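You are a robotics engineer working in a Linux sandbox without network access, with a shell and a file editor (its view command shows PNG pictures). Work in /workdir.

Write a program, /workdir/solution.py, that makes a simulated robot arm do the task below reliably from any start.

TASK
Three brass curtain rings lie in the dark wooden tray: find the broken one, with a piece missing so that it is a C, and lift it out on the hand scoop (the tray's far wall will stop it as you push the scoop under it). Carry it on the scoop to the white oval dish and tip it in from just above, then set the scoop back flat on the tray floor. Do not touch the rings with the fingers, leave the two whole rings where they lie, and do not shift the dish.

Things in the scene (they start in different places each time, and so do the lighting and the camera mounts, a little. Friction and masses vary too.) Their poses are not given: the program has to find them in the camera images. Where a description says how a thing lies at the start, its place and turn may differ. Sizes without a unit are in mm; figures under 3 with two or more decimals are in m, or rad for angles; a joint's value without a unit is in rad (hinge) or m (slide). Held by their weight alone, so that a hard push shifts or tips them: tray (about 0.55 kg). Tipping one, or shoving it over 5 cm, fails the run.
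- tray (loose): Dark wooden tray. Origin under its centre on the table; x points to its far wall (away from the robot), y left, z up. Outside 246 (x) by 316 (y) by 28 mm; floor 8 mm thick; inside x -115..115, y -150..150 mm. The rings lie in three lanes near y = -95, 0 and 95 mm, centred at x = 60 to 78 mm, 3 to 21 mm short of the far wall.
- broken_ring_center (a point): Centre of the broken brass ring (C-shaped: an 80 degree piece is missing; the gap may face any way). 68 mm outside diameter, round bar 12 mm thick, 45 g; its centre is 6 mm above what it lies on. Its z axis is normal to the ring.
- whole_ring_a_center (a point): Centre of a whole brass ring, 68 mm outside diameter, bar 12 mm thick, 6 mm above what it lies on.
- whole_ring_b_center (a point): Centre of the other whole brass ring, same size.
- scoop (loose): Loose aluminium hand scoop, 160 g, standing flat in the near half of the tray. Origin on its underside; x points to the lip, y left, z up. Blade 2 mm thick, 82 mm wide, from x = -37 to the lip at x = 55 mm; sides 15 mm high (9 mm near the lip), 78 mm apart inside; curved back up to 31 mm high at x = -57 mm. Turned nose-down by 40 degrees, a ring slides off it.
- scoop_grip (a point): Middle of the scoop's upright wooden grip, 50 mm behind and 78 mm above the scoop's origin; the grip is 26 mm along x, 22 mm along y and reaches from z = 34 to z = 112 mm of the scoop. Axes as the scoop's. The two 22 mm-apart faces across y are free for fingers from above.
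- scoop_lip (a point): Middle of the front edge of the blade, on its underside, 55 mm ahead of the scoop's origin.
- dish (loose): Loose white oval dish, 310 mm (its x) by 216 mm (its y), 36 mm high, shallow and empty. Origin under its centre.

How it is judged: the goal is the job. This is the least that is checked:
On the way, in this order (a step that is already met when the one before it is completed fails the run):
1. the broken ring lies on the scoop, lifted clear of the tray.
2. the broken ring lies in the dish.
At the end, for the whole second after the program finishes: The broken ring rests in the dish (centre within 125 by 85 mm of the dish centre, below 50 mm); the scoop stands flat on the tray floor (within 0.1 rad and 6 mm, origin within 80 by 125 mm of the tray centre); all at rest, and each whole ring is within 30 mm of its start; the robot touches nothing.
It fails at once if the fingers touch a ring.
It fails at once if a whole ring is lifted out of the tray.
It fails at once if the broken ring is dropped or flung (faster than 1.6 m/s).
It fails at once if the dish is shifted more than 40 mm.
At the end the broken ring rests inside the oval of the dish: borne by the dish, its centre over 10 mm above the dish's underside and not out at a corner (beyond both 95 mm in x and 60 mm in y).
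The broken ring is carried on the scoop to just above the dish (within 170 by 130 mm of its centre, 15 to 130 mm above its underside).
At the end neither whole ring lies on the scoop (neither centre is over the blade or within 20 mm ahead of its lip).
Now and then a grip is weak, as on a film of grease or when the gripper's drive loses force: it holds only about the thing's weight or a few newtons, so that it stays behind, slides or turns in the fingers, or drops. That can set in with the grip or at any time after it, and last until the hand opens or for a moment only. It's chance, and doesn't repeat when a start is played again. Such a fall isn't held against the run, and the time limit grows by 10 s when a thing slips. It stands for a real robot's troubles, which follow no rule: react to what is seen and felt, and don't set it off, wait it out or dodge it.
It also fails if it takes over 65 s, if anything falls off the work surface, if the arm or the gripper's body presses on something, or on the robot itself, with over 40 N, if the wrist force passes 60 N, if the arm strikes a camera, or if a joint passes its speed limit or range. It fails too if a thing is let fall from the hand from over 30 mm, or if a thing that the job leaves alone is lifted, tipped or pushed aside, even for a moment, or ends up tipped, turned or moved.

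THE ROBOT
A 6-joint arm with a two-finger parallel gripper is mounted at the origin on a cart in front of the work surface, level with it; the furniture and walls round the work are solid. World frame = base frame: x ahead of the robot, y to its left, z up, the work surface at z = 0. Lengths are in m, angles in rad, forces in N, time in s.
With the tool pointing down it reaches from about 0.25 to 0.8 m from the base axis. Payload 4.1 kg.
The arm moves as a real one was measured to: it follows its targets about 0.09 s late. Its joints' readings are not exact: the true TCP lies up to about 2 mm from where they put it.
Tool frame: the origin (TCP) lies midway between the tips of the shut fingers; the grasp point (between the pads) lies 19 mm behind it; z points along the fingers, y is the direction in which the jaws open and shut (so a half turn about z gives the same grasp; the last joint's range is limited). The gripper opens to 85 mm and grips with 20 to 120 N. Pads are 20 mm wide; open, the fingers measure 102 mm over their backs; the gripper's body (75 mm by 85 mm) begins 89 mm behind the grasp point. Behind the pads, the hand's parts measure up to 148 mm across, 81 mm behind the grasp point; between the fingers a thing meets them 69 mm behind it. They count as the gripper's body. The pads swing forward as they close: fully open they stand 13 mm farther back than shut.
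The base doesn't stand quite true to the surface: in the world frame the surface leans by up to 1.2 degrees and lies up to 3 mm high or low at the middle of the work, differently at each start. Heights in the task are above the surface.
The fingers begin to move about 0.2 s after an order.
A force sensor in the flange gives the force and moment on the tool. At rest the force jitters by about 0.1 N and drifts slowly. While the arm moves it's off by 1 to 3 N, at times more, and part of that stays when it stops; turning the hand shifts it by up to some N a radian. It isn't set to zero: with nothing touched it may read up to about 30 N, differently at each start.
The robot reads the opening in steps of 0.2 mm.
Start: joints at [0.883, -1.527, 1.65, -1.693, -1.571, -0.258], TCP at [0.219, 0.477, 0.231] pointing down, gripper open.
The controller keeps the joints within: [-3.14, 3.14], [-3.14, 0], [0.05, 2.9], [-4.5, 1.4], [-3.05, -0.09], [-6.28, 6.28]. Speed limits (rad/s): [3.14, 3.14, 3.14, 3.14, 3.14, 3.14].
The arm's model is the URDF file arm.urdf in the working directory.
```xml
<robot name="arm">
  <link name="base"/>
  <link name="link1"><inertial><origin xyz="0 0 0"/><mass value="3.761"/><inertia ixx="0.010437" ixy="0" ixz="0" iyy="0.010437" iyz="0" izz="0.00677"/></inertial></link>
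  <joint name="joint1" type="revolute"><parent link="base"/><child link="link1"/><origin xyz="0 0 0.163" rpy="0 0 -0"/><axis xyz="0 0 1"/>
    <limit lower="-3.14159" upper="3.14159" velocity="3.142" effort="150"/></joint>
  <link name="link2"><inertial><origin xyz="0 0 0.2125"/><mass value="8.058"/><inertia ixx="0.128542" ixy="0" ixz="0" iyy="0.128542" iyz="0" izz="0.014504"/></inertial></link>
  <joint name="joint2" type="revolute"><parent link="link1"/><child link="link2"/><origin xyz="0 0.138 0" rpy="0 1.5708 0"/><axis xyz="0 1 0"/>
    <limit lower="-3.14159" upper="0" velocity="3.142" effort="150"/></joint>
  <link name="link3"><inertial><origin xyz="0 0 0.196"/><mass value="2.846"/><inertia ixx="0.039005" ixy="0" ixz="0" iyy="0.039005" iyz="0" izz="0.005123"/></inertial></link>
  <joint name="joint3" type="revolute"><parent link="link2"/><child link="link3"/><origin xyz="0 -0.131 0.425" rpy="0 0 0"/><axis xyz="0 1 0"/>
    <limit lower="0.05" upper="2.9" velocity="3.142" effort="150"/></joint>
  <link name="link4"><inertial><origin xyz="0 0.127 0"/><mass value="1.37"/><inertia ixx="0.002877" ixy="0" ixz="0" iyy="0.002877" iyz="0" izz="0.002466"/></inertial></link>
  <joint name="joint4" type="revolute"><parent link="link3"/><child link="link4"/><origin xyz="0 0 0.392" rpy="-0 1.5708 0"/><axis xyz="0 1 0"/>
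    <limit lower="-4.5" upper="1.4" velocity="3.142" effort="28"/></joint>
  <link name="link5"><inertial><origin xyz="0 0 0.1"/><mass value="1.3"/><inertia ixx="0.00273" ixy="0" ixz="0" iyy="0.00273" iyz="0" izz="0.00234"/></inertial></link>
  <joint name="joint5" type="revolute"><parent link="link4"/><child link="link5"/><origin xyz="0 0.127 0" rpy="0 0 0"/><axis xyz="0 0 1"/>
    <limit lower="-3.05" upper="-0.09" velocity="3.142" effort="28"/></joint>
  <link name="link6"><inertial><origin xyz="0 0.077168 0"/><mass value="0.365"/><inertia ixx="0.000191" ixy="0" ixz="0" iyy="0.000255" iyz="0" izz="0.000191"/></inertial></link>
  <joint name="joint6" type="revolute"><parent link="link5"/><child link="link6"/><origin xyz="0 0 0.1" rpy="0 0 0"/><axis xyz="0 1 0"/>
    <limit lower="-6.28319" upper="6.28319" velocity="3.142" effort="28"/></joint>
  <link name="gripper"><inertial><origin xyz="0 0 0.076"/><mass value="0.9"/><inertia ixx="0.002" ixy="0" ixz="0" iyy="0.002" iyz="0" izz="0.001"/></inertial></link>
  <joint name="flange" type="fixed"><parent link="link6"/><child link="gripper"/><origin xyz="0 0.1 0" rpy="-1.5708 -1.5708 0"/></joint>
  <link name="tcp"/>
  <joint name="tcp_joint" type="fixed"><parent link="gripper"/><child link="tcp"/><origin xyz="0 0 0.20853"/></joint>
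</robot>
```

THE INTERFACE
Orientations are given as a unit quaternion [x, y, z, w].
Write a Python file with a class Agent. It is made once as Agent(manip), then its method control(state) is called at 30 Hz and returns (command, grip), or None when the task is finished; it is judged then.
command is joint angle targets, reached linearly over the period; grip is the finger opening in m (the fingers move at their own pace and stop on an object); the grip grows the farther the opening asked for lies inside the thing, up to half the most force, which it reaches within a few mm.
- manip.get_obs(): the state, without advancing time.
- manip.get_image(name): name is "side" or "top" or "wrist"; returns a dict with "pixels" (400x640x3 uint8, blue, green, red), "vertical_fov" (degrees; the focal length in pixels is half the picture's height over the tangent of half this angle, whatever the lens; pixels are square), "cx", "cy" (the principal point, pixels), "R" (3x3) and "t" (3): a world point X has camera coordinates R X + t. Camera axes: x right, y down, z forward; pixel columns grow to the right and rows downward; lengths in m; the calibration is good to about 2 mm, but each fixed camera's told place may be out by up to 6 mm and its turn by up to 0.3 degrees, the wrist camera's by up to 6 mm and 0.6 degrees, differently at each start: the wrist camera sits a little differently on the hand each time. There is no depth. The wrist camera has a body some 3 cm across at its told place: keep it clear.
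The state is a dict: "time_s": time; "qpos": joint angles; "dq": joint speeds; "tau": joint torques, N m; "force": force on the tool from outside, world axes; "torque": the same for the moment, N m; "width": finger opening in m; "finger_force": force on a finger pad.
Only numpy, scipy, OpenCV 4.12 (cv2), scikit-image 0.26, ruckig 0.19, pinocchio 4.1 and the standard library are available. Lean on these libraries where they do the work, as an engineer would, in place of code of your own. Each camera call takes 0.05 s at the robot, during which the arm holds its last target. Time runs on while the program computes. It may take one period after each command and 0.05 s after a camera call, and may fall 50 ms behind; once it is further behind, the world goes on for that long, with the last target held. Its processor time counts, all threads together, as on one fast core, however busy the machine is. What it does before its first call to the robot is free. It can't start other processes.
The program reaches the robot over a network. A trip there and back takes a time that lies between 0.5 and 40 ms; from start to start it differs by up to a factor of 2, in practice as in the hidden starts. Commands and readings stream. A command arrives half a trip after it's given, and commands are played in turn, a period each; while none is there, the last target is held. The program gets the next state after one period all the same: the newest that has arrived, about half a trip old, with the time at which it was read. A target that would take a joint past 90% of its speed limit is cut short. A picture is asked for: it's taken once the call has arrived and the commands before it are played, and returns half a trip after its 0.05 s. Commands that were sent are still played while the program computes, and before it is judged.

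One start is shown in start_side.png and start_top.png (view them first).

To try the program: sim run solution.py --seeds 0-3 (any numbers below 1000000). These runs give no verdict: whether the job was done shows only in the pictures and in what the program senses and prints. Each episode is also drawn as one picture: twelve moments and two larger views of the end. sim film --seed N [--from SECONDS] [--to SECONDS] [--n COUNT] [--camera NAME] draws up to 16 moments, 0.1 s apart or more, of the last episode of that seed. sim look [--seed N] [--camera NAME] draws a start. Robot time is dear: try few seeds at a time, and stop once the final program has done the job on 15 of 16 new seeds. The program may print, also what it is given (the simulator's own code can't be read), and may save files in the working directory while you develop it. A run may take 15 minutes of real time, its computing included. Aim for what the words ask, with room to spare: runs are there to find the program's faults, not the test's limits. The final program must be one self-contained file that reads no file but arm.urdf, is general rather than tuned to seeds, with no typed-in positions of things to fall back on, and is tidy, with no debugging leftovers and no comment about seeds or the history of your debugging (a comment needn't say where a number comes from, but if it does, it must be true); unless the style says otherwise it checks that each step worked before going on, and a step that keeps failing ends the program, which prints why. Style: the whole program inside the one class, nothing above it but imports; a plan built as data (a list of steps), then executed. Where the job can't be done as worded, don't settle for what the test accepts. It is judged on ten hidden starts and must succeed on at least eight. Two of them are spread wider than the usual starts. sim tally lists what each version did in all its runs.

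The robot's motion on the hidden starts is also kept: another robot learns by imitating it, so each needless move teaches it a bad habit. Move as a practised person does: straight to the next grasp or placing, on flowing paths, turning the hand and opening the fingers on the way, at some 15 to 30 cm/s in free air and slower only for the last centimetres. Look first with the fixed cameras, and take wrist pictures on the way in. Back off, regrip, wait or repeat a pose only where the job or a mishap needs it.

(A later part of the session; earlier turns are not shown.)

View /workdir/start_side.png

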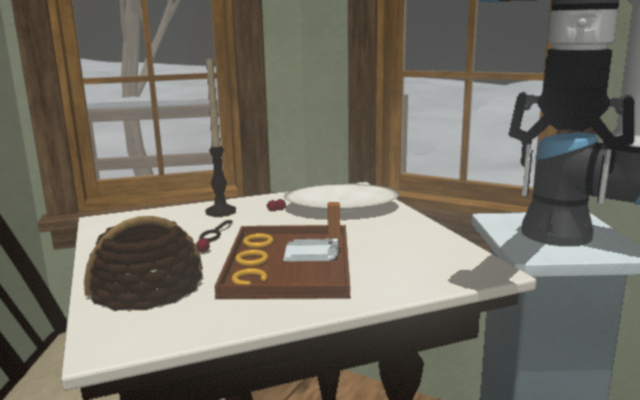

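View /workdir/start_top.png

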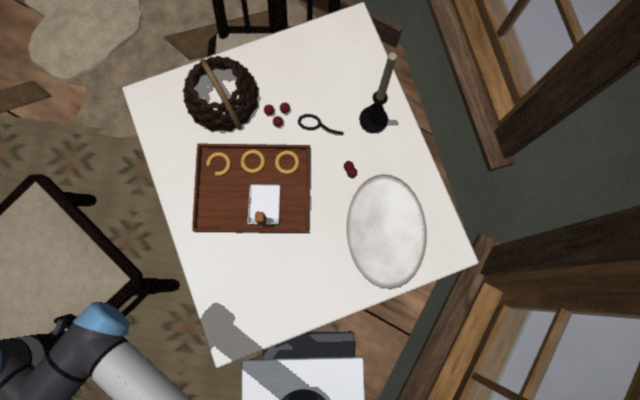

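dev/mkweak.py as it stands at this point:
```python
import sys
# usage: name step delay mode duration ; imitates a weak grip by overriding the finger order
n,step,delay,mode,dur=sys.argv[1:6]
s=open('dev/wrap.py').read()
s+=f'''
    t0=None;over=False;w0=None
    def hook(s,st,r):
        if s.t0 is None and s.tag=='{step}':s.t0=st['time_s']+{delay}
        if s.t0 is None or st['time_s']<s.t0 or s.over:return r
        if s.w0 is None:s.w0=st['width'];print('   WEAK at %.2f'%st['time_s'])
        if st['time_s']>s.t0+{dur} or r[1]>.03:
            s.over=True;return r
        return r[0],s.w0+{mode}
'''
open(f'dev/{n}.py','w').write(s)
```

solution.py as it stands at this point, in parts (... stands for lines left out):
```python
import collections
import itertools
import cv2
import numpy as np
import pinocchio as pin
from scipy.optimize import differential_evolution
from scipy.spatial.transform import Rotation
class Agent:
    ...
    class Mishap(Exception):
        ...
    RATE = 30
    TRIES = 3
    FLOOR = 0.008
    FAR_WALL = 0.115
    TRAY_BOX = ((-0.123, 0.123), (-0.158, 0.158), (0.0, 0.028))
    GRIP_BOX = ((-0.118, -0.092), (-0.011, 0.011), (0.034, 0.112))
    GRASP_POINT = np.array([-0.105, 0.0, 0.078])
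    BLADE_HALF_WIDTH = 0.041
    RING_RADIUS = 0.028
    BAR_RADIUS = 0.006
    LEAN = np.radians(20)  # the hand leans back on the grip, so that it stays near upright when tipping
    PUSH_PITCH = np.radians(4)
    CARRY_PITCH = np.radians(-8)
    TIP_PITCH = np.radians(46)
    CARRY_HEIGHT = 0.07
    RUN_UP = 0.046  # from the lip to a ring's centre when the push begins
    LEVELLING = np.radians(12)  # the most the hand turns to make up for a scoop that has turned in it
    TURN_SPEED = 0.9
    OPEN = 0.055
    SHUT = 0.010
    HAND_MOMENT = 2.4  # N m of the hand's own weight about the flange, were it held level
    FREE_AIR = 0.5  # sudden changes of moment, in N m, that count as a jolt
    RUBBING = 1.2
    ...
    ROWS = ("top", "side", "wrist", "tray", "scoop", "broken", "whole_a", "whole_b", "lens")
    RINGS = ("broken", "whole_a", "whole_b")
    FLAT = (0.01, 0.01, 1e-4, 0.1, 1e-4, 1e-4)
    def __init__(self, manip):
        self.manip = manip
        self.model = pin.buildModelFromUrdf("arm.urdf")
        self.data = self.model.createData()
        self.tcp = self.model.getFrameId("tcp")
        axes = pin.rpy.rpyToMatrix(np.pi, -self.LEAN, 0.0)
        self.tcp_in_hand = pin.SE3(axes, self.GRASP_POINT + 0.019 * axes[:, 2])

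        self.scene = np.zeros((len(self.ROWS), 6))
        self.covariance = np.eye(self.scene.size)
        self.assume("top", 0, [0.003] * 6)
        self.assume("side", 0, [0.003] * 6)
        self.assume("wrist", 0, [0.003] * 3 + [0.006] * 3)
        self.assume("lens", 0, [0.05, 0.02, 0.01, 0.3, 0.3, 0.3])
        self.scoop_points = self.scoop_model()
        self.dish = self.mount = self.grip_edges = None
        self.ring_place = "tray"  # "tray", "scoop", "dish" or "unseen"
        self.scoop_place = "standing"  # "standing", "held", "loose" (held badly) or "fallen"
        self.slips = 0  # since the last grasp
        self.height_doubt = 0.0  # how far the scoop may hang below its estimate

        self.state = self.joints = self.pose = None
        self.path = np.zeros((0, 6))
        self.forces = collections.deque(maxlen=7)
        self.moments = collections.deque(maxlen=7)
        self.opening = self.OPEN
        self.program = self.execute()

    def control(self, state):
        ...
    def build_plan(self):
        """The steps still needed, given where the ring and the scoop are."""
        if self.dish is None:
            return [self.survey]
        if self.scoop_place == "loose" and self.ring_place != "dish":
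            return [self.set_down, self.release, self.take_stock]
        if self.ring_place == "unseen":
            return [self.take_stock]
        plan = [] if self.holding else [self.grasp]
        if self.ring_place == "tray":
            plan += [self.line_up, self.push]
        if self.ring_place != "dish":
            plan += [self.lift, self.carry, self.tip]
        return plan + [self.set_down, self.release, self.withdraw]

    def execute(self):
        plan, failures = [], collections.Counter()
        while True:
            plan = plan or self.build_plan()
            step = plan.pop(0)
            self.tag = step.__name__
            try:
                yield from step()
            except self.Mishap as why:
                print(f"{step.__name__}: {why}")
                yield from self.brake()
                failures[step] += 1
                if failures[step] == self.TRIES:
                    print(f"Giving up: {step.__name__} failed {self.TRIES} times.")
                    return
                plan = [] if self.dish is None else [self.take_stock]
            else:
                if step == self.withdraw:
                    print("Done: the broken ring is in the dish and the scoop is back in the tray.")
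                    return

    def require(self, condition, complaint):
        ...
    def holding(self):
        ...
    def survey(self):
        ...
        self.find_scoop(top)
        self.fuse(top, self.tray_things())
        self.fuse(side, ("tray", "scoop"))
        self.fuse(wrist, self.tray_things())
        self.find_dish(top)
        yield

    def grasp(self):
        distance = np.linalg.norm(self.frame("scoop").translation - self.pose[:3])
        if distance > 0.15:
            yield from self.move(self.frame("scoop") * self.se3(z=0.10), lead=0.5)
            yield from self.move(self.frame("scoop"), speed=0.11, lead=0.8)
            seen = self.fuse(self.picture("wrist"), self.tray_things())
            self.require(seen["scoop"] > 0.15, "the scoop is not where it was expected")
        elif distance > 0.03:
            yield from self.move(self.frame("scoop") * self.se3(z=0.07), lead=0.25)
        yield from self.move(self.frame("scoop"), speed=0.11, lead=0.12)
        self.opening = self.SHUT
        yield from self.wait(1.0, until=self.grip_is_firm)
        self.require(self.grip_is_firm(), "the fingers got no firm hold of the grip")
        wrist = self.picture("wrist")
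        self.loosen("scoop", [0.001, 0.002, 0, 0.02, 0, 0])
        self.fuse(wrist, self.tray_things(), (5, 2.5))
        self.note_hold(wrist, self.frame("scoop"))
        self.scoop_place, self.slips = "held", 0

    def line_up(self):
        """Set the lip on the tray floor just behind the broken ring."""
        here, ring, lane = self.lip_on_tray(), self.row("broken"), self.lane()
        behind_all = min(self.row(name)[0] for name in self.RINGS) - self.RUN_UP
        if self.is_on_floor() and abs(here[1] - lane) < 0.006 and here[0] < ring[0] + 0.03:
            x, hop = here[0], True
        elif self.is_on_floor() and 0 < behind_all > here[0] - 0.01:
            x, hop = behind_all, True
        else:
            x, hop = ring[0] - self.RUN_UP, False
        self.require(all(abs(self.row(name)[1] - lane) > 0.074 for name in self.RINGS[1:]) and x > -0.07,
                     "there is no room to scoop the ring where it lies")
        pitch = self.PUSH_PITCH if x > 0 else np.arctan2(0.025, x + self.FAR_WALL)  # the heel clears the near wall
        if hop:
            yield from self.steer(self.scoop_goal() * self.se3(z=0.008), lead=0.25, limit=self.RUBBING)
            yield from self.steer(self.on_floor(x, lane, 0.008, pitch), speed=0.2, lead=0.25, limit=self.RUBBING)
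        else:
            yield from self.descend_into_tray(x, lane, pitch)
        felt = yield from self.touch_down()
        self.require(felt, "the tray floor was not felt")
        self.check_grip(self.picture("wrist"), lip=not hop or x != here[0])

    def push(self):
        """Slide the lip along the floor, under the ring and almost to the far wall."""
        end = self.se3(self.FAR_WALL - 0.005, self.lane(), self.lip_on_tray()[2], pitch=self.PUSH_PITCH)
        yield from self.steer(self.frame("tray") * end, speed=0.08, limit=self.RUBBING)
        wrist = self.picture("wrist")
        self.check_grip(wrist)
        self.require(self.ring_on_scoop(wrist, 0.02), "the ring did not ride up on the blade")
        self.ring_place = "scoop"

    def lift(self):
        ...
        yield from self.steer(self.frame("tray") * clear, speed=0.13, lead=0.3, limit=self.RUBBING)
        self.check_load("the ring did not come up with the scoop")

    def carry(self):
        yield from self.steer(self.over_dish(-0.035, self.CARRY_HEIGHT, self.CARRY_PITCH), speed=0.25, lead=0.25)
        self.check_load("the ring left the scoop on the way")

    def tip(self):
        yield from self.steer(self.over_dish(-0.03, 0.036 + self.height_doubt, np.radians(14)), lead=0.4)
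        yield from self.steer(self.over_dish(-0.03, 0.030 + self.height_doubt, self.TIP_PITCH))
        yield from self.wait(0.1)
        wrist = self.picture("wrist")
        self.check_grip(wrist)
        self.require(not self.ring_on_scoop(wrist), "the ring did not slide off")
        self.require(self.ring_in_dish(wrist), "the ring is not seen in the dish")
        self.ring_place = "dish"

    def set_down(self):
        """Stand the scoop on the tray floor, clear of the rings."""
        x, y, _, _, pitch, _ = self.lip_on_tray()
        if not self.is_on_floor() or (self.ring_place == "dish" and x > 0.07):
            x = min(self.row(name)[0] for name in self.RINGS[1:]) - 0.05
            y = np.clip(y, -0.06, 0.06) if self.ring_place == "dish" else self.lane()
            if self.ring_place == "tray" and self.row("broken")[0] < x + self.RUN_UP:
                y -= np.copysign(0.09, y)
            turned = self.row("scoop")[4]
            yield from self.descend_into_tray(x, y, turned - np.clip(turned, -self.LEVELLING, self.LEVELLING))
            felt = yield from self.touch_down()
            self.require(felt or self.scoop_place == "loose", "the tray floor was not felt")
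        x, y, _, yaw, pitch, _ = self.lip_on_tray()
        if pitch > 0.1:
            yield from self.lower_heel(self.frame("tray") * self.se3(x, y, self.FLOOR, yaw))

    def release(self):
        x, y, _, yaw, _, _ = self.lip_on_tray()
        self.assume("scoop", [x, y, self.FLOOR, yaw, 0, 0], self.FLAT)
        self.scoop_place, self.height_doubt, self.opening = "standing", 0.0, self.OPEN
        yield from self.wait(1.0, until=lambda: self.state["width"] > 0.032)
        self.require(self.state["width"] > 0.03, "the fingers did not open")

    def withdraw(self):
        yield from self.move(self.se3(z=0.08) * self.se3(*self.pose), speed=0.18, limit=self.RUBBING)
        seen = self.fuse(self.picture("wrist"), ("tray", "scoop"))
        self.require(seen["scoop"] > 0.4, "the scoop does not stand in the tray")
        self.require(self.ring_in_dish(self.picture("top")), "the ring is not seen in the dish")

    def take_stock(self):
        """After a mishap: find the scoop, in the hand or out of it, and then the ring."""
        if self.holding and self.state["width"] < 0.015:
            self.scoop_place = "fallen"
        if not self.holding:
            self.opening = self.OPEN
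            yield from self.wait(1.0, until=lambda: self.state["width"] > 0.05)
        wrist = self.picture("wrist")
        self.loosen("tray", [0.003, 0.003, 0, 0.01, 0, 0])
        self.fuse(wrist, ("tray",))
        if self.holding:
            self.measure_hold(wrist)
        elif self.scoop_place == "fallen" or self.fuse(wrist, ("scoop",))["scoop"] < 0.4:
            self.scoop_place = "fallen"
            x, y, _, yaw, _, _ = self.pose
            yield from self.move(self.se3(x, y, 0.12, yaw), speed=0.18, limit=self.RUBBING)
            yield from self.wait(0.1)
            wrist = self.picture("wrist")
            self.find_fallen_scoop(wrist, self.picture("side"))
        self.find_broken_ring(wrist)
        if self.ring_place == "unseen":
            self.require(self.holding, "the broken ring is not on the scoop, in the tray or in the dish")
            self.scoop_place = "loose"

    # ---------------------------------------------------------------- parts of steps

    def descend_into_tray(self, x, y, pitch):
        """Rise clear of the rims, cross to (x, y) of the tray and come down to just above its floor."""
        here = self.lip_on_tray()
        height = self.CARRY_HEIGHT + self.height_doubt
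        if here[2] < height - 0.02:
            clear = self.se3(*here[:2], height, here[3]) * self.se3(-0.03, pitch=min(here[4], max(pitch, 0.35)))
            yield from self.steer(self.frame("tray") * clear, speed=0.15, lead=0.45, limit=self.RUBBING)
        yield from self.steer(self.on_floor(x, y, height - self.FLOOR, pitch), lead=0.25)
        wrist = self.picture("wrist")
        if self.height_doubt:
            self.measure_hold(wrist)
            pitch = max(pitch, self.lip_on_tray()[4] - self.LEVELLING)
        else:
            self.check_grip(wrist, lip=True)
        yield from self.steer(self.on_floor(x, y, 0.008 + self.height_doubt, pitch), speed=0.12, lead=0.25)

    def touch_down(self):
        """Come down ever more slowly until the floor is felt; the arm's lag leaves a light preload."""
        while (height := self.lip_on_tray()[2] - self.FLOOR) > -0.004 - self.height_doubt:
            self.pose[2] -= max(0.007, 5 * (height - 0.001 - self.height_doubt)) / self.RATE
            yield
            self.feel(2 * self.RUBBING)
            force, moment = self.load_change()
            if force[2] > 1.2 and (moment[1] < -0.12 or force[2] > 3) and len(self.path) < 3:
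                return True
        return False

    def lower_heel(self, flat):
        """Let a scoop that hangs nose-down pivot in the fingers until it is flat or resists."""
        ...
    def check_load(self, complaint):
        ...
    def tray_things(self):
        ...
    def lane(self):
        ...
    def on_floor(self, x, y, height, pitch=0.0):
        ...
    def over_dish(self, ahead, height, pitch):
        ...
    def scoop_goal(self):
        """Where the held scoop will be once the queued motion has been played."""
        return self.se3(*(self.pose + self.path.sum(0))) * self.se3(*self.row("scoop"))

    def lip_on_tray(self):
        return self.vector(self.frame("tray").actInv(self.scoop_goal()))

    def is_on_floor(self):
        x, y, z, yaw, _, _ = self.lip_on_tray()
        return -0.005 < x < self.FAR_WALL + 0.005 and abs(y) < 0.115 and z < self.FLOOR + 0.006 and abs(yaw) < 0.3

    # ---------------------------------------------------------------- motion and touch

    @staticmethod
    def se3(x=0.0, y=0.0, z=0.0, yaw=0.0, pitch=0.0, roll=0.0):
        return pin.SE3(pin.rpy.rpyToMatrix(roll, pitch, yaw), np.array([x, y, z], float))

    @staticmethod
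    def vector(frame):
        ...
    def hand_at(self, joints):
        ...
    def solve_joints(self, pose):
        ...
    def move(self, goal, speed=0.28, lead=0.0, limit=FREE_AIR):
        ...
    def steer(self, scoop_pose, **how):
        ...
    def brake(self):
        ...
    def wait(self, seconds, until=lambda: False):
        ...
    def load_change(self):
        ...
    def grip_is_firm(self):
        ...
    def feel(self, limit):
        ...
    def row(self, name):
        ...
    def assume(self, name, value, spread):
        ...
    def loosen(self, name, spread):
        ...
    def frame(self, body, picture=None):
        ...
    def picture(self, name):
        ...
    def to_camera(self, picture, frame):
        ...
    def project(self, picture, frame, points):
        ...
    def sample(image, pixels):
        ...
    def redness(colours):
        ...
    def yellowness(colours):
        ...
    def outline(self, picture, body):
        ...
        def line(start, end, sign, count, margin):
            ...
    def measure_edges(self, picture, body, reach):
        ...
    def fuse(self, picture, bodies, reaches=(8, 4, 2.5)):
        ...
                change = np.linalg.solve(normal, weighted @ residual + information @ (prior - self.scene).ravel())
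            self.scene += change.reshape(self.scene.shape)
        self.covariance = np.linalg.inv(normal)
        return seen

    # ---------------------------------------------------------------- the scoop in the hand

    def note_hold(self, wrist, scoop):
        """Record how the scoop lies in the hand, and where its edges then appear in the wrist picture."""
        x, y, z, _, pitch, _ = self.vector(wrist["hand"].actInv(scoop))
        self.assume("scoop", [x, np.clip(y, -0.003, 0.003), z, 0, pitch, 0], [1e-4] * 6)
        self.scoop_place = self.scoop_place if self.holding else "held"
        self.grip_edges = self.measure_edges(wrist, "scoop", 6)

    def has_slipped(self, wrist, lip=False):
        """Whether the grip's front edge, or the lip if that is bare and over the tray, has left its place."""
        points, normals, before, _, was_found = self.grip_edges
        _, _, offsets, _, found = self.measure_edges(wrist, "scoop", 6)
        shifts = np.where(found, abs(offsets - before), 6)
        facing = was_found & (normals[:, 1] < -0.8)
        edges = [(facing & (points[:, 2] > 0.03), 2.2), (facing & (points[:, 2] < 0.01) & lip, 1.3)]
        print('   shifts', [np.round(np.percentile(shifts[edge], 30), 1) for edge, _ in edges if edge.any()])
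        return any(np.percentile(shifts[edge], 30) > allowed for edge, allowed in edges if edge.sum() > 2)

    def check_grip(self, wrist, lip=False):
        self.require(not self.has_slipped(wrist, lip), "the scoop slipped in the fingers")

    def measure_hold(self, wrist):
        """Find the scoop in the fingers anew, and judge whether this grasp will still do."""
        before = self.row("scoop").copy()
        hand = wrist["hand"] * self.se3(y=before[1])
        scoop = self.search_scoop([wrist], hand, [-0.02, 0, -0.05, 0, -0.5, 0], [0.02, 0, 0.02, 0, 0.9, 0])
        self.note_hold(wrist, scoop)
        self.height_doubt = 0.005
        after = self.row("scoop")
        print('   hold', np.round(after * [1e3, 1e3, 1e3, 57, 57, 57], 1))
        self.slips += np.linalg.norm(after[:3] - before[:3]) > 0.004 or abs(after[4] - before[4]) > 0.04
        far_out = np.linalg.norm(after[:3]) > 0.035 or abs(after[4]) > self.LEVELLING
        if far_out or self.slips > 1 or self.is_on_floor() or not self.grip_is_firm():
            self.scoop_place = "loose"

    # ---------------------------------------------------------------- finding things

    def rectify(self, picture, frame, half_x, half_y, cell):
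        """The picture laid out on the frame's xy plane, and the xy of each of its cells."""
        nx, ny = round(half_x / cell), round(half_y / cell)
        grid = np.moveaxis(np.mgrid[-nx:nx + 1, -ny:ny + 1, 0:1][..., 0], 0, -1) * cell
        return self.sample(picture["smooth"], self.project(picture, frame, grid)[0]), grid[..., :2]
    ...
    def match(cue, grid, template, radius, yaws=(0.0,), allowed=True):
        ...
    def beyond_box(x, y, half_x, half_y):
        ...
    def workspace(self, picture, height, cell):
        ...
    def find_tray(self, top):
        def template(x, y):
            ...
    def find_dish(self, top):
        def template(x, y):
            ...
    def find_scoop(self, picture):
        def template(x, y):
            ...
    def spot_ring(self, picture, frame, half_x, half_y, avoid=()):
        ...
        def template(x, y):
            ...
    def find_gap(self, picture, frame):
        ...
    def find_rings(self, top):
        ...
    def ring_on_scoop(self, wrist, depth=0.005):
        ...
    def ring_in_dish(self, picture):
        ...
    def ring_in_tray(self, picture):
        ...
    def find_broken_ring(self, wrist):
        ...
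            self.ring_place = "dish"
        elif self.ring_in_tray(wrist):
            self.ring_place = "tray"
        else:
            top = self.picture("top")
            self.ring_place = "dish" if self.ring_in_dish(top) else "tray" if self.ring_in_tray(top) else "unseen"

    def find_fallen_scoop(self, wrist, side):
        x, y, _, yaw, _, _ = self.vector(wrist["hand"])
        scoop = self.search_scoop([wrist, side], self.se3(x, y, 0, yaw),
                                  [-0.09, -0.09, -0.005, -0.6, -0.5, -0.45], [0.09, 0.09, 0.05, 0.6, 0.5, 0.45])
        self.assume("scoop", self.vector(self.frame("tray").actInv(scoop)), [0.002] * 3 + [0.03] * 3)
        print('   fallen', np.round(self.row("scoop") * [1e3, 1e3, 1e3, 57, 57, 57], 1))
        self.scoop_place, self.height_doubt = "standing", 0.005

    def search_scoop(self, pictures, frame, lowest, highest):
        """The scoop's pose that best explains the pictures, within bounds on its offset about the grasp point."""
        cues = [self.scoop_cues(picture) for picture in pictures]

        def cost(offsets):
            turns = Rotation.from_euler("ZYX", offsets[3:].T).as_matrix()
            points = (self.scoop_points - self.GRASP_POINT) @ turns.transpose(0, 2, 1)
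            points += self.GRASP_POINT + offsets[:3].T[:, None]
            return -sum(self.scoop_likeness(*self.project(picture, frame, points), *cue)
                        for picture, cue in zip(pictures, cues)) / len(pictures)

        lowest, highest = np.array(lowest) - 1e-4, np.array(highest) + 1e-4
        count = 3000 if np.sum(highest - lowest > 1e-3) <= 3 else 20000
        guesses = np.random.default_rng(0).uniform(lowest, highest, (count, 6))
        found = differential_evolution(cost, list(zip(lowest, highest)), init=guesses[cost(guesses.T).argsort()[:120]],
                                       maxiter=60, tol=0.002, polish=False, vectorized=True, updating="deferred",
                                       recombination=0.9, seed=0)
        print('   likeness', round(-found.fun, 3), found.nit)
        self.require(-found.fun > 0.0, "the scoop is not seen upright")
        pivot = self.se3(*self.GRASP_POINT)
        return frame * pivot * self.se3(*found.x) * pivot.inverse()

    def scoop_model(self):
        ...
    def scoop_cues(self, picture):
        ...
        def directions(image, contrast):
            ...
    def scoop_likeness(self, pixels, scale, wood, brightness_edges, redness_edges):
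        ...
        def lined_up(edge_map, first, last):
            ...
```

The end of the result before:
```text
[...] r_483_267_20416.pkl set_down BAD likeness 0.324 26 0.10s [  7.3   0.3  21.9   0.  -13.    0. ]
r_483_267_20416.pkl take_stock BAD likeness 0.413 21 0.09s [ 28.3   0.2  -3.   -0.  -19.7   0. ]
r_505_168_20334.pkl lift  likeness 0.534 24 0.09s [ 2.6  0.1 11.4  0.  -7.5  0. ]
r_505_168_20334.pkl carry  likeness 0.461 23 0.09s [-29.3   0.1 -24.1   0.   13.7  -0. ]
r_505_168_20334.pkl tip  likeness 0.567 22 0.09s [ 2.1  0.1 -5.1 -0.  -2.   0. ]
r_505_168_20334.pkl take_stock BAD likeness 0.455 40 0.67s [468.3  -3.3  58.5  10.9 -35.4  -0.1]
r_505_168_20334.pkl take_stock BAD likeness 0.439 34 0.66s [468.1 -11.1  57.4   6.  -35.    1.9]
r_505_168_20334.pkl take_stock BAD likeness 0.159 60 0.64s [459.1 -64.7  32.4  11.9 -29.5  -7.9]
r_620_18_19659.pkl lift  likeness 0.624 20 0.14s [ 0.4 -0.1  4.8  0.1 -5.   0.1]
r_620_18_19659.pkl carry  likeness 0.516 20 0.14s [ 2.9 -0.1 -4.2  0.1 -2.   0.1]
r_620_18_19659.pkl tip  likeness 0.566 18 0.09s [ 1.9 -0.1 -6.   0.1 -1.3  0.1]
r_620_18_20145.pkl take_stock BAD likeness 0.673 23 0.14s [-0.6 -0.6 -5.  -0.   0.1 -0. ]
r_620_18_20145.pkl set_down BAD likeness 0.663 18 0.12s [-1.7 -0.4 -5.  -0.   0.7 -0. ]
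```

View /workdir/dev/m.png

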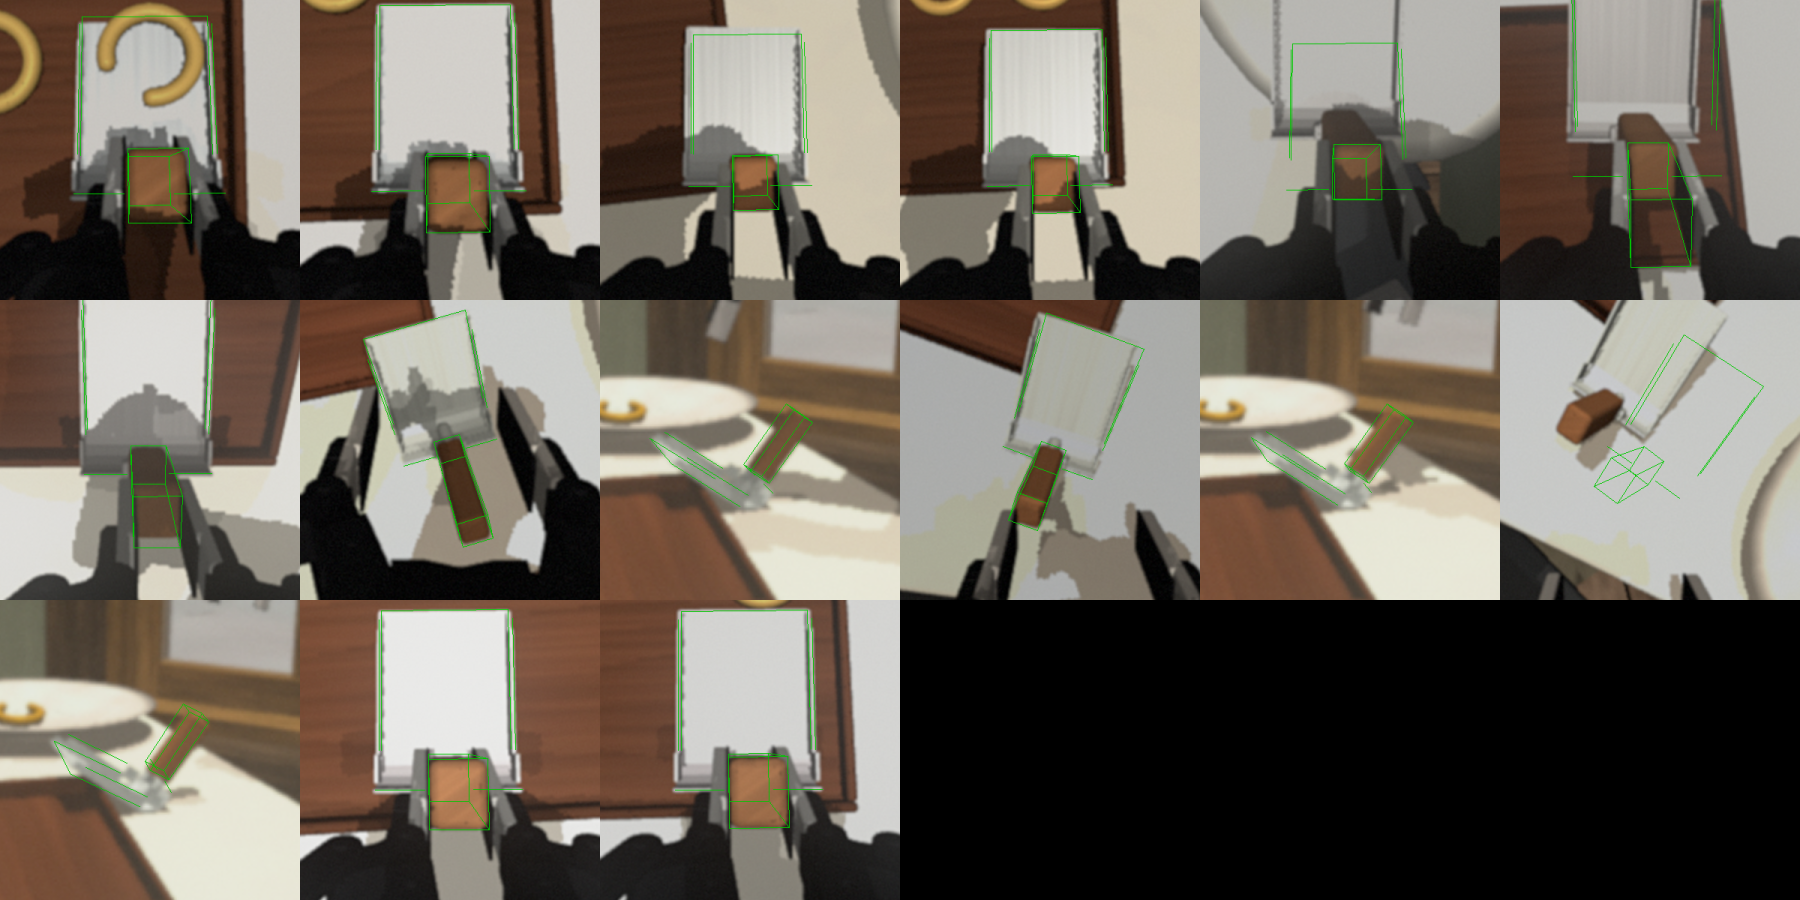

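```bash
cd /workdir; python - <<'E'
s=open('solution.py').read()
def rep(a,b,new):
    global s
    i=s.index(a);j=s.index(b,i);s=s[:i]+new+s[j:]
def sub(a,b):
    global s
    assert s.count(a)==1,(a,s.count(a));s=s.replace(a,b)
sub('''        plan = [] if self.holding else [self.grasp]
''','''        if self.ring_place == "dish" and self.scoop_place == "standing":
            return [self.withdraw]
        plan = [] if self.holding else [self.grasp]
''')
sub('''        plan, failures = [], collections.Counter()
''','''        plan = []
''')
sub("                failures[step] += 1\n                if failures[step] ==","                self.failures[step] += 1\n                if self.failures[step] ==")
sub("        self.program = self.execute()","        self.failures = collections.Counter()\n        self.program = self.execute()")
sub('''# "standing", "held", "loose" (held badly) or "fallen"''','''# "standing" in the tray, "held", "loose" (held badly) or "fallen"''')
sub("# how far the scoop may hang below its estimate","# how far the scoop's height may be out after a slip or a fall")
rep("    def grasp(self):","    def push(self):",'''    def grasp(self):
        distance = np.linalg.norm(self.grasp_pose().translation - self.pose[:3])
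        if distance > 0.15 and self.scoop_place == "standing":
            yield from self.move(self.se3(z=0.10) * self.grasp_pose(), lead=0.5)
            yield from self.move(self.grasp_pose(), speed=0.11, lead=0.8)
            seen = self.fuse(self.picture("wrist"), self.tray_things())
            self.require(seen["scoop"] > 0.3, "the scoop is not where it was expected")
        elif distance > 0.06:
            yield from self.move(self.se3(z=0.07) * self.grasp_pose(), lead=0.15)
        yield from self.move(self.grasp_pose(), speed=0.11, lead=0.12)
        self.opening = self.SHUT
        yield from self.wait(1.0, until=self.grip_is_firm)
        self.require(self.grip_is_firm(), "the fingers got no firm hold of the grip")
        wrist = self.picture("wrist")
        if self.scoop_place == "standing":
            self.loosen("scoop", [0.001, 0.002, 0, 0.02, 0, 0])
            self.fuse(wrist, self.tray_things(), (5, 2.5))
        self.slips = 0
        self.note_hold(wrist, self.frame("scoop"))

    def line_up(self):
        """Set the lip on the tray floor just behind the broken ring."""
        here, ring, lane = self.lip_on_tray(), self.row("broken"), self.lane()
        behind_all = min(self.row(name)[0] for name in self.RINGS) - self.RUN_UP
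        in_lane = self.is_low_in_tray() and abs(here[1] - lane) < 0.006 and here[0] < ring[0] + 0.03
        can_hop = self.is_low_in_tray() and behind_all > max(0, here[0] - 0.008)
        x = behind_all if can_hop else here[0] if in_lane else ring[0] - self.RUN_UP
        self.require(all(abs(self.row(name)[1] - lane) > 0.074 for name in self.RINGS[1:]) and x > -0.07,
                     "there is no room to scoop the ring where it lies")
        pitch = self.PUSH_PITCH if x > 0 else np.arctan2(0.025, x + self.FAR_WALL)  # the heel clears the near wall
        if can_hop or in_lane:
            rise = self.se3(z=max(0, self.FLOOR + self.HOP - here[2]))
            yield from self.steer(rise * self.scoop_goal(), lead=0.25, limit=self.RUBBING)
            yield from self.steer(self.on_floor(x, lane, self.HOP, pitch), speed=0.2, lead=0.25, limit=self.RUBBING)
        else:
            yield from self.descend_into_tray(x, lane, pitch)
        felt = yield from self.touch_down()
        self.require(felt, "the tray floor was not felt")
        self.check_grip(self.picture("wrist"), lip=can_hop)

''')
sub("0.030 + self.height_doubt, self.TIP_PITCH))","0.030 + self.height_doubt, steepest))")
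sub("    def tip(self):\n","    def tip(self):\n        steepest = self.TIP_PITCH + 0.1 * self.failures[self.tip]\n")
rep("    def set_down(self):","    def release(self):",'''    def set_down(self):
        """Stand the scoop on the tray floor, clear of the rings."""
        if not self.is_low_in_tray():
            x = min(self.row(name)[0] for name in self.RINGS[1:]) - 0.05
            y = np.clip(self.lip_on_tray()[1], -0.06, 0.06) if self.ring_place == "dish" else self.lane()
            if self.ring_place == "tray" and self.row("broken")[0] < x + self.RUN_UP:
                y -= np.copysign(0.09, y)
            yield from self.descend_into_tray(x, y, 0.0)
        felt = yield from self.touch_down()
        self.require(felt or self.scoop_place == "loose", "the tray floor was not felt")
        x, y, _, yaw, pitch, _ = self.lip_on_tray()
        if pitch > 0.15:
            yield from self.lower_heel(self.frame("tray") * self.se3(x, y, self.FLOOR, yaw))

''')
rep("    def withdraw(self):","    def touch_down(self):",'''    def withdraw(self):
        grip = self.frame("scoop").act(self.GRASP_POINT)
        rise = grip[2] + 0.08 - self.se3(*self.pose).act(self.GRASP_POINT)[2]
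        yield from self.move(self.se3(z=max(0, rise)) * self.se3(*self.pose), speed=0.18, limit=self.RUBBING)
        seen = self.fuse(self.picture("wrist"), ("tray", "scoop"))
        self.require(seen["scoop"] > 0.4, "the scoop does not stand in the tray")
        self.require(self.ring_in_dish(self.picture("top")), "the ring is not seen in the dish")

    def take_stock(self):
        """After a mishap: find the scoop, in the hand or out of it, and then the ring."""
        if self.holding and self.state["width"] < 0.015:
            self.scoop_place = "fallen"
        if not self.holding:
            self.opening = self.OPEN
            yield from self.wait(1.0, until=lambda: self.state["width"] > 0.05)
        wrist = self.picture("wrist")
        self.loosen("tray", [0.003, 0.003, 0, 0.01, 0, 0])
        self.fuse(wrist, ("tray",))
        if self.holding:
            if self.has_slipped(wrist, lip=self.ring_place != "scoop") or not self.grip_is_firm():
                self.slips += 1
                self.measure_hold(wrist)
        elif self.scoop_place == "fallen" or self.fuse(wrist, ("scoop",))["scoop"] < 0.4:
            self.scoop_place = "fallen"
            x, y, _, yaw, _, _ = self.pose
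            yield from self.move(self.se3(x, y, 0.12, yaw), speed=0.18, limit=self.RUBBING)
            yield from self.wait(0.1)
            wrist = self.picture("wrist")
            self.find_fallen_scoop(wrist)
        self.find_broken_ring(wrist)
        if self.ring_place == "unseen":
            self.require(self.holding, "the broken ring is not on the scoop, in the tray or in the dish")
            self.scoop_place = "loose"

    # ---------------------------------------------------------------- parts of steps

    def descend_into_tray(self, x, y, pitch):
        """Rise clear of the rims, cross to (x, y) of the tray and come down to just above its floor."""
        def target(height):
            return self.on_floor(x, y, height, max(pitch, self.row("scoop")[4] - self.LEVELLING))

        here, doubt = self.lip_on_tray(), self.height_doubt
        height = self.CARRY_HEIGHT + doubt
        if here[2] + min(0, 0.1 * here[4]) < height - 0.02:
            eased = np.clip(here[4], 0, max(0.35, self.row("scoop")[4]))
            clear = self.frame("tray") * self.se3(*here[:2], height, here[3]) * self.se3(-0.03, pitch=eased)
            yield from self.steer(clear, speed=0.15, lead=0.2 if doubt else 0.45, limit=self.RUBBING)
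        yield from self.steer(target(height - self.FLOOR), lead=0.25)
        if doubt:
            yield from self.wait(0.4)
            self.measure_hold(self.picture("wrist"))
        else:
            self.check_grip(self.picture("wrist"), lip=self.ring_place != "scoop")
        yield from self.steer(target(self.HOP + doubt), speed=0.12, lead=0.25)

''')
sub("(moment[1] < -0.12 or force[2] > 3) and len(self.path) < 3:\n                return True","(moment[1] < -0.12 or force[2] > 3) and len(self.path) < 3:\n                print('   contact %.1f' % (height * 1e3))\n                return True")
rep("    def is_on_floor(self):","    # ---------------------------------------------------------------- motion and touch",'''    def is_low_in_tray(self):
        x, y, z, yaw, pitch, _ = self.lip_on_tray()
        return -0.005 < x < 0.125 and abs(y) < 0.115 and z < self.FLOOR + 0.016 and abs(yaw) < 0.3 and pitch > -0.15

    def grasp_pose(self):
        """The hand on the grip, square to it unless the scoop has fallen into a steep tilt."""
        scoop, pivot = self.frame("scoop"), self.se3(*self.GRASP_POINT)
        pitch = self.vector(scoop)[4]
        return scoop * pivot * self.se3(pitch=np.clip(pitch, -self.LEVELLING, 0.4) - pitch) * pivot.inverse()

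''')
rep("    def note_hold(","    def has_slipped",'''    def note_hold(self, wrist, scoop):
        """Record how the scoop lies in the hand and in the wrist picture, and judge whether this grasp will do."""
        x, y, z, _, pitch, _ = self.vector(wrist["hand"].actInv(scoop))
        self.assume("scoop", [x, np.clip(y, -0.003, 0.003), z, 0, pitch, 0], [1e-4] * 6)
        askew = abs(pitch) > self.LEVELLING or np.hypot(x, z) > 0.04
        spare_slips = 0 if self.ring_place == "tray" or self.is_low_in_tray() else 1
        unfit = askew or self.slips > spare_slips or not self.grip_is_firm() or self.scoop_place == "loose"
        self.scoop_place = "loose" if unfit else "held"
        self.grip_edges = self.measure_edges(wrist, "scoop", 6)

''')
rep("    def measure_hold(","    # ---------------------------------------------------------------- finding things",'''    def measure_hold(self, wrist):
        """Find the scoop in the fingers anew; the arm must be at rest."""
        hand = wrist["hand"] * self.se3(y=self.row("scoop")[1])
        scoop = self.search_scoop(wrist, hand, [-0.045, 0, -0.055, 0, -0.9, 0], [0.045, 0, 0.025, 0, 0.9, 0])
        self.height_doubt = self.SEARCH_DOUBT
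        self.note_hold(wrist, scoop)
        print('   hold', np.round(self.row("scoop") * [1e3, 1e3, 1e3, 57, 57, 57], 1), self.scoop_place)

''')
rep("    def find_fallen_scoop(","        def cost(offsets):",'''    def find_fallen_scoop(self, wrist):
        x, y, _, yaw, _, _ = self.vector(wrist["hand"])
        scoop = self.search_scoop(wrist, self.se3(x, y, 0, yaw),
                                  [-0.11, -0.09, -0.03, -0.6, -0.95, -0.45], [0.09, 0.09, 0.05, 0.6, 0.5, 0.45])
        self.require(np.hypot(*scoop.act(self.GRASP_POINT)[:2]) > 0.28, "the scoop lies too near the robot to grasp")
        x, y, z, yaw, pitch, roll = on_tray = self.vector(self.frame("tray").actInv(scoop))
        print('   fallen', np.round(on_tray * [1e3, 1e3, 1e3, 57, 57, 57], 1))
        if -0.01 < x < 0.12 and abs(y) < 0.115 and abs(z - self.FLOOR) < 0.008 and np.hypot(pitch, roll) < 0.08:
            self.assume("scoop", [x, y, self.FLOOR, yaw, 0, 0], self.FLAT)
            self.fuse(wrist, ("scoop",))
            self.scoop_place, self.height_doubt = "standing", 0.0
        else:
            self.assume("scoop", on_tray, [0.003] * 3 + [0.03] * 3)
            self.height_doubt = self.SEARCH_DOUBT

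    def search_scoop(self, wrist, frame, lowest, highest):
        """The scoop's pose that best fits the wrist and side views, within bounds on its offset from `frame`."""
        pictures = [wrist, self.picture("side")]
        cues = [self.scoop_cues(picture) for picture in pictures]

''')
sub('-found.fun > 0.0, "the scoop is not seen upright"','-found.fun > 0.2, "the scoop cannot be made out"')
sub("    RUN_UP =","    HOP = 0.008  # how far the scoop is raised to change lanes\n    SEARCH_DOUBT = 0.007\n    RUN_UP =")
open('solution.py','w').write(s)
E
grep -n is_on_floor solution.py; python dev/mkweak.py wb set_down 1.3 0.004 0.35; python dev/mkweak.py wc tip 0.5 0.004 0.4; python dev/mkweak.py we carry 0.9 0.0013 30;  python dev/mkweak.py wf push 0.8 0.0018 30
(sim run dev/wb.py --seeds 8; sim run dev/wc.py --seeds 9; sim run dev/we.py --seeds 11; sim run dev/wf.py --seeds 12) | grep -v 'shifts\|drawn\|1 run\|fuse grasp' | cut -c1-190
```

```text
seed 8: stopped at 17.43 s: the arm or the gripper's body pressed on something with over 40 N (17.43 s, 0.78 s of it while the program computed)
  peaks (forces smoothed over 0.04 s; joint_speed as a share of its limit): {'wrist_N': 3.22, 'joint_speed': 0.69}
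  printed:
       contact -0.9
       on scoop [0.8  0.02 0.01]
       on scoop [0.77 0.01 0.01]
       on scoop [0.8  0.01 0.01]
       on scoop [0.05 0.03 0.  ]
       in dish [ 0.51  0.02 -0.01]
       WEAK at 13.22
    set_down: the grip went weak
     14.3 fuse take_stock wrist {'tray': 0.91} scoop [ 0.07  0.21 -0.17  0.   -0.01  0.  ] tray [533.57 144.83  -0.96   6.68   0.04   0.13]
       likeness 0.457 33
       fallen [ -82.1 -140.9   59.9    3.3  -35.5   -0.4]
       on scoop [0.01 0.03 0.  ]
       in dish [ 0.75  0.02 -0.01]
    grasp: a jolt was felt
seed 9: ran (14.46 s, 0.45 s of it while the program computed)
  peaks (forces smoothed over 0.04 s; joint_speed as a share of its limit): {'wrist_N': 2.68, 'joint_speed': 0.32}
  printed:
       contact -0.7
       on scoop [ 0.82  0.02 -0.  ]
       on scoop [ 0.81  0.01 -0.  ]
       on scoop [ 0.76  0.01 -0.  ]
       WEAK at 10.67
    tip: the grip went weak
     11.3 fuse take_stock wrist {'tray': 0.26} scoop [ 0.04  0.33 -0.15  0.   -0.    0.  ] tray [557.48 100.93  -3.23   5.1    0.4   -0.24]
       likeness 0.138 37
    take_stock: the scoop cannot be made out
     11.9 fuse take_stock wrist {'tray': 0.24} scoop [ 0.04  0.33 -0.15  0.   -0.    0.  ] tray [557.67 101.07  -3.23   5.15   0.4   -0.24]
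       likeness 0.131 25
    take_stock: the scoop cannot be made out
     12.5 fuse take_stock wrist {'tray': 0.29} scoop [ 0.04  0.33 -0.15  0.   -0.    0.  ] tray [557.66 101.22  -3.23   5.12   0.4   -0.23]
       likeness 0.132 24
    take_stock: the scoop cannot be made out
    Giving up: take_stock failed 3 times.
    dev/runs/r_483_267_21110.pkl
seed 11: ran (29.04 s, 0.58 s of it while the program computed)
  peaks (forces smoothed over 0.04 s; joint_speed as a share of its limit): {'wrist_N': 4.81, 'joint_speed': 0.35}
  printed:
       contact 0.3
       on scoop [0.81 0.02 0.01]
       on scoop [0.81 0.01 0.01]
       WEAK at 9.09
    carry: the grip went weak
     9.7 fuse take_stock wrist {'tray': 0.62} scoop [-0.56 -0.02 -0.08  0.   -0.02  0.  ] tray [508.18  69.3   -4.46 -10.58  -0.53  -0.02]
       likeness 0.235 26
       hold [-32.2   0.1 -28.6   0.   15.5   0. ] loose
       on scoop [0.82 0.01 0.01]
       likeness 0.281 30
       hold [-33.2   0.2 -27.6   0.   15.9   0. ] loose
       contact 1.2
     14.6 fuse take_stock wrist {'tray': 0.89} scoop [ 14.8 -97.3   8.    0.    0.    0. ] tray [508.29  68.23  -4.42 -10.61  -0.58  -0.07]
     14.6 fuse take_stock wrist {'scoop': 0.71} scoop [ 15.98 -94.44   8.01   0.21  -0.    -0.  ] tray [508.01  68.4   -4.32 -10.62  -0.62  -0.1 ]
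       on scoop [0.37 0.02 0.  ]
    lift: the grip went weak
     16.4 fuse take_stock wrist {'tray': 0.96} scoop [ 0.19 -0.03 -0.62  0.   -0.03  0.  ] tray [508.64  68.37  -4.71 -10.67  -0.68  -0.11]
       likeness 0.279 24
       hold [ 1.8  0.1 -8.   0.   0.2  0. ] loose
       on scoop [0.41 0.02 0.  ]
     18.9 fuse take_stock wrist {'tray': 0.98} scoop [ 15.13 -94.41   8.     0.27   0.     0.  ] tray [508.69  68.34  -4.72 -10.66  -0.68  -0.1 ]
     18.9 fuse take_stock wrist {'scoop': 0.7} scoop [ 14.66 -93.22   8.03   0.03  -0.    -0.  ] tray [508.52  68.55  -4.64 -10.66  -0.7   -0.12]
       on scoop [0.35 0.02 0.  ]
       on scoop [0.76 0.02 0.  ]
       on scoop [0.8  0.02 0.  ]
       on scoop [0.04 0.03 0.01]
       in dish [0.81 0.   0.01]
       contact -0.2
     27.6 fuse withdraw wrist {'tray': 0.95, 'scoop': 0.78} scoop [ 15.01 -59.12   8.01  -0.59  -0.    -0.  ] tray [508.36  68.71  -4.6  -10.64  -0.72  -0.12]
       in dish [0.78 0.01 0.01]
    Done: the broken ring is in the dish and the scoop is back in the tray.
    dev/runs/r_529_832_21228.pkl
seed 12: ran (22.38 s, 0.35 s of it while the program computed)
  peaks (forces smoothed over 0.04 s; joint_speed as a share of its limit): {'wrist_N': 4.17, 'joint_speed': 0.35}
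  printed:
       contact -0.2
       WEAK at 6.85
    push: the grip went weak
     7.5 fuse take_stock wrist {'tray': 0.77} scoop [ 0.53  0.52 -0.11  0.   -0.27  0.  ] tray [561.55  75.84  -0.93  -4.68  -0.79  -0.36]
       likeness 0.345 19
       hold [-6.6  0.6  1.7  0.  -5.2  0. ] loose
       on scoop [ 0.12 -0.01  0.  ]
       in dish [0.01 0.07 0.08]
       in tray [ 0.82  0.08 -0.09]
     9.9 fuse take_stock wrist {'tray': 0.75} scoop [ 86.47 -95.17   8.     0.     0.     0.  ] tray [561.54  75.89  -0.93  -4.68  -0.81  -0.37]
     9.9 fuse take_stock wrist {'scoop': 0.59} scoop [ 85.66 -95.24   8.03  -0.33  -0.    -0.  ] tray [561.64  76.35  -0.75  -4.75  -0.93  -0.49]
       on scoop [ 0.12 -0.01  0.  ]
       in dish [0.02 0.09 0.07]
       in tray [ 0.82  0.08 -0.09]
       contact -0.4
       on scoop [0.8  0.02 0.01]
       on scoop [0.78 0.01 0.01]
       on scoop [0.81 0.01 0.01]
       on scoop [0.05 0.03 0.  ]
       in dish [ 0.8   0.02 -0.01]
       contact 0.3
     21.0 fuse withdraw wrist {'tray': 0.95, 'scoop': 0.83} scoop [ 25.05 -59.27   8.01  -0.44  -0.    -0.  ] tray [561.51  76.96  -0.73  -4.75  -1.09  -0.52]
       in dish [ 0.77  0.02 -0.01]
    Done: the broken ring is in the dish and the scoop is back in the tray.
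    dev/runs/r_420_226_21295.pkl
```

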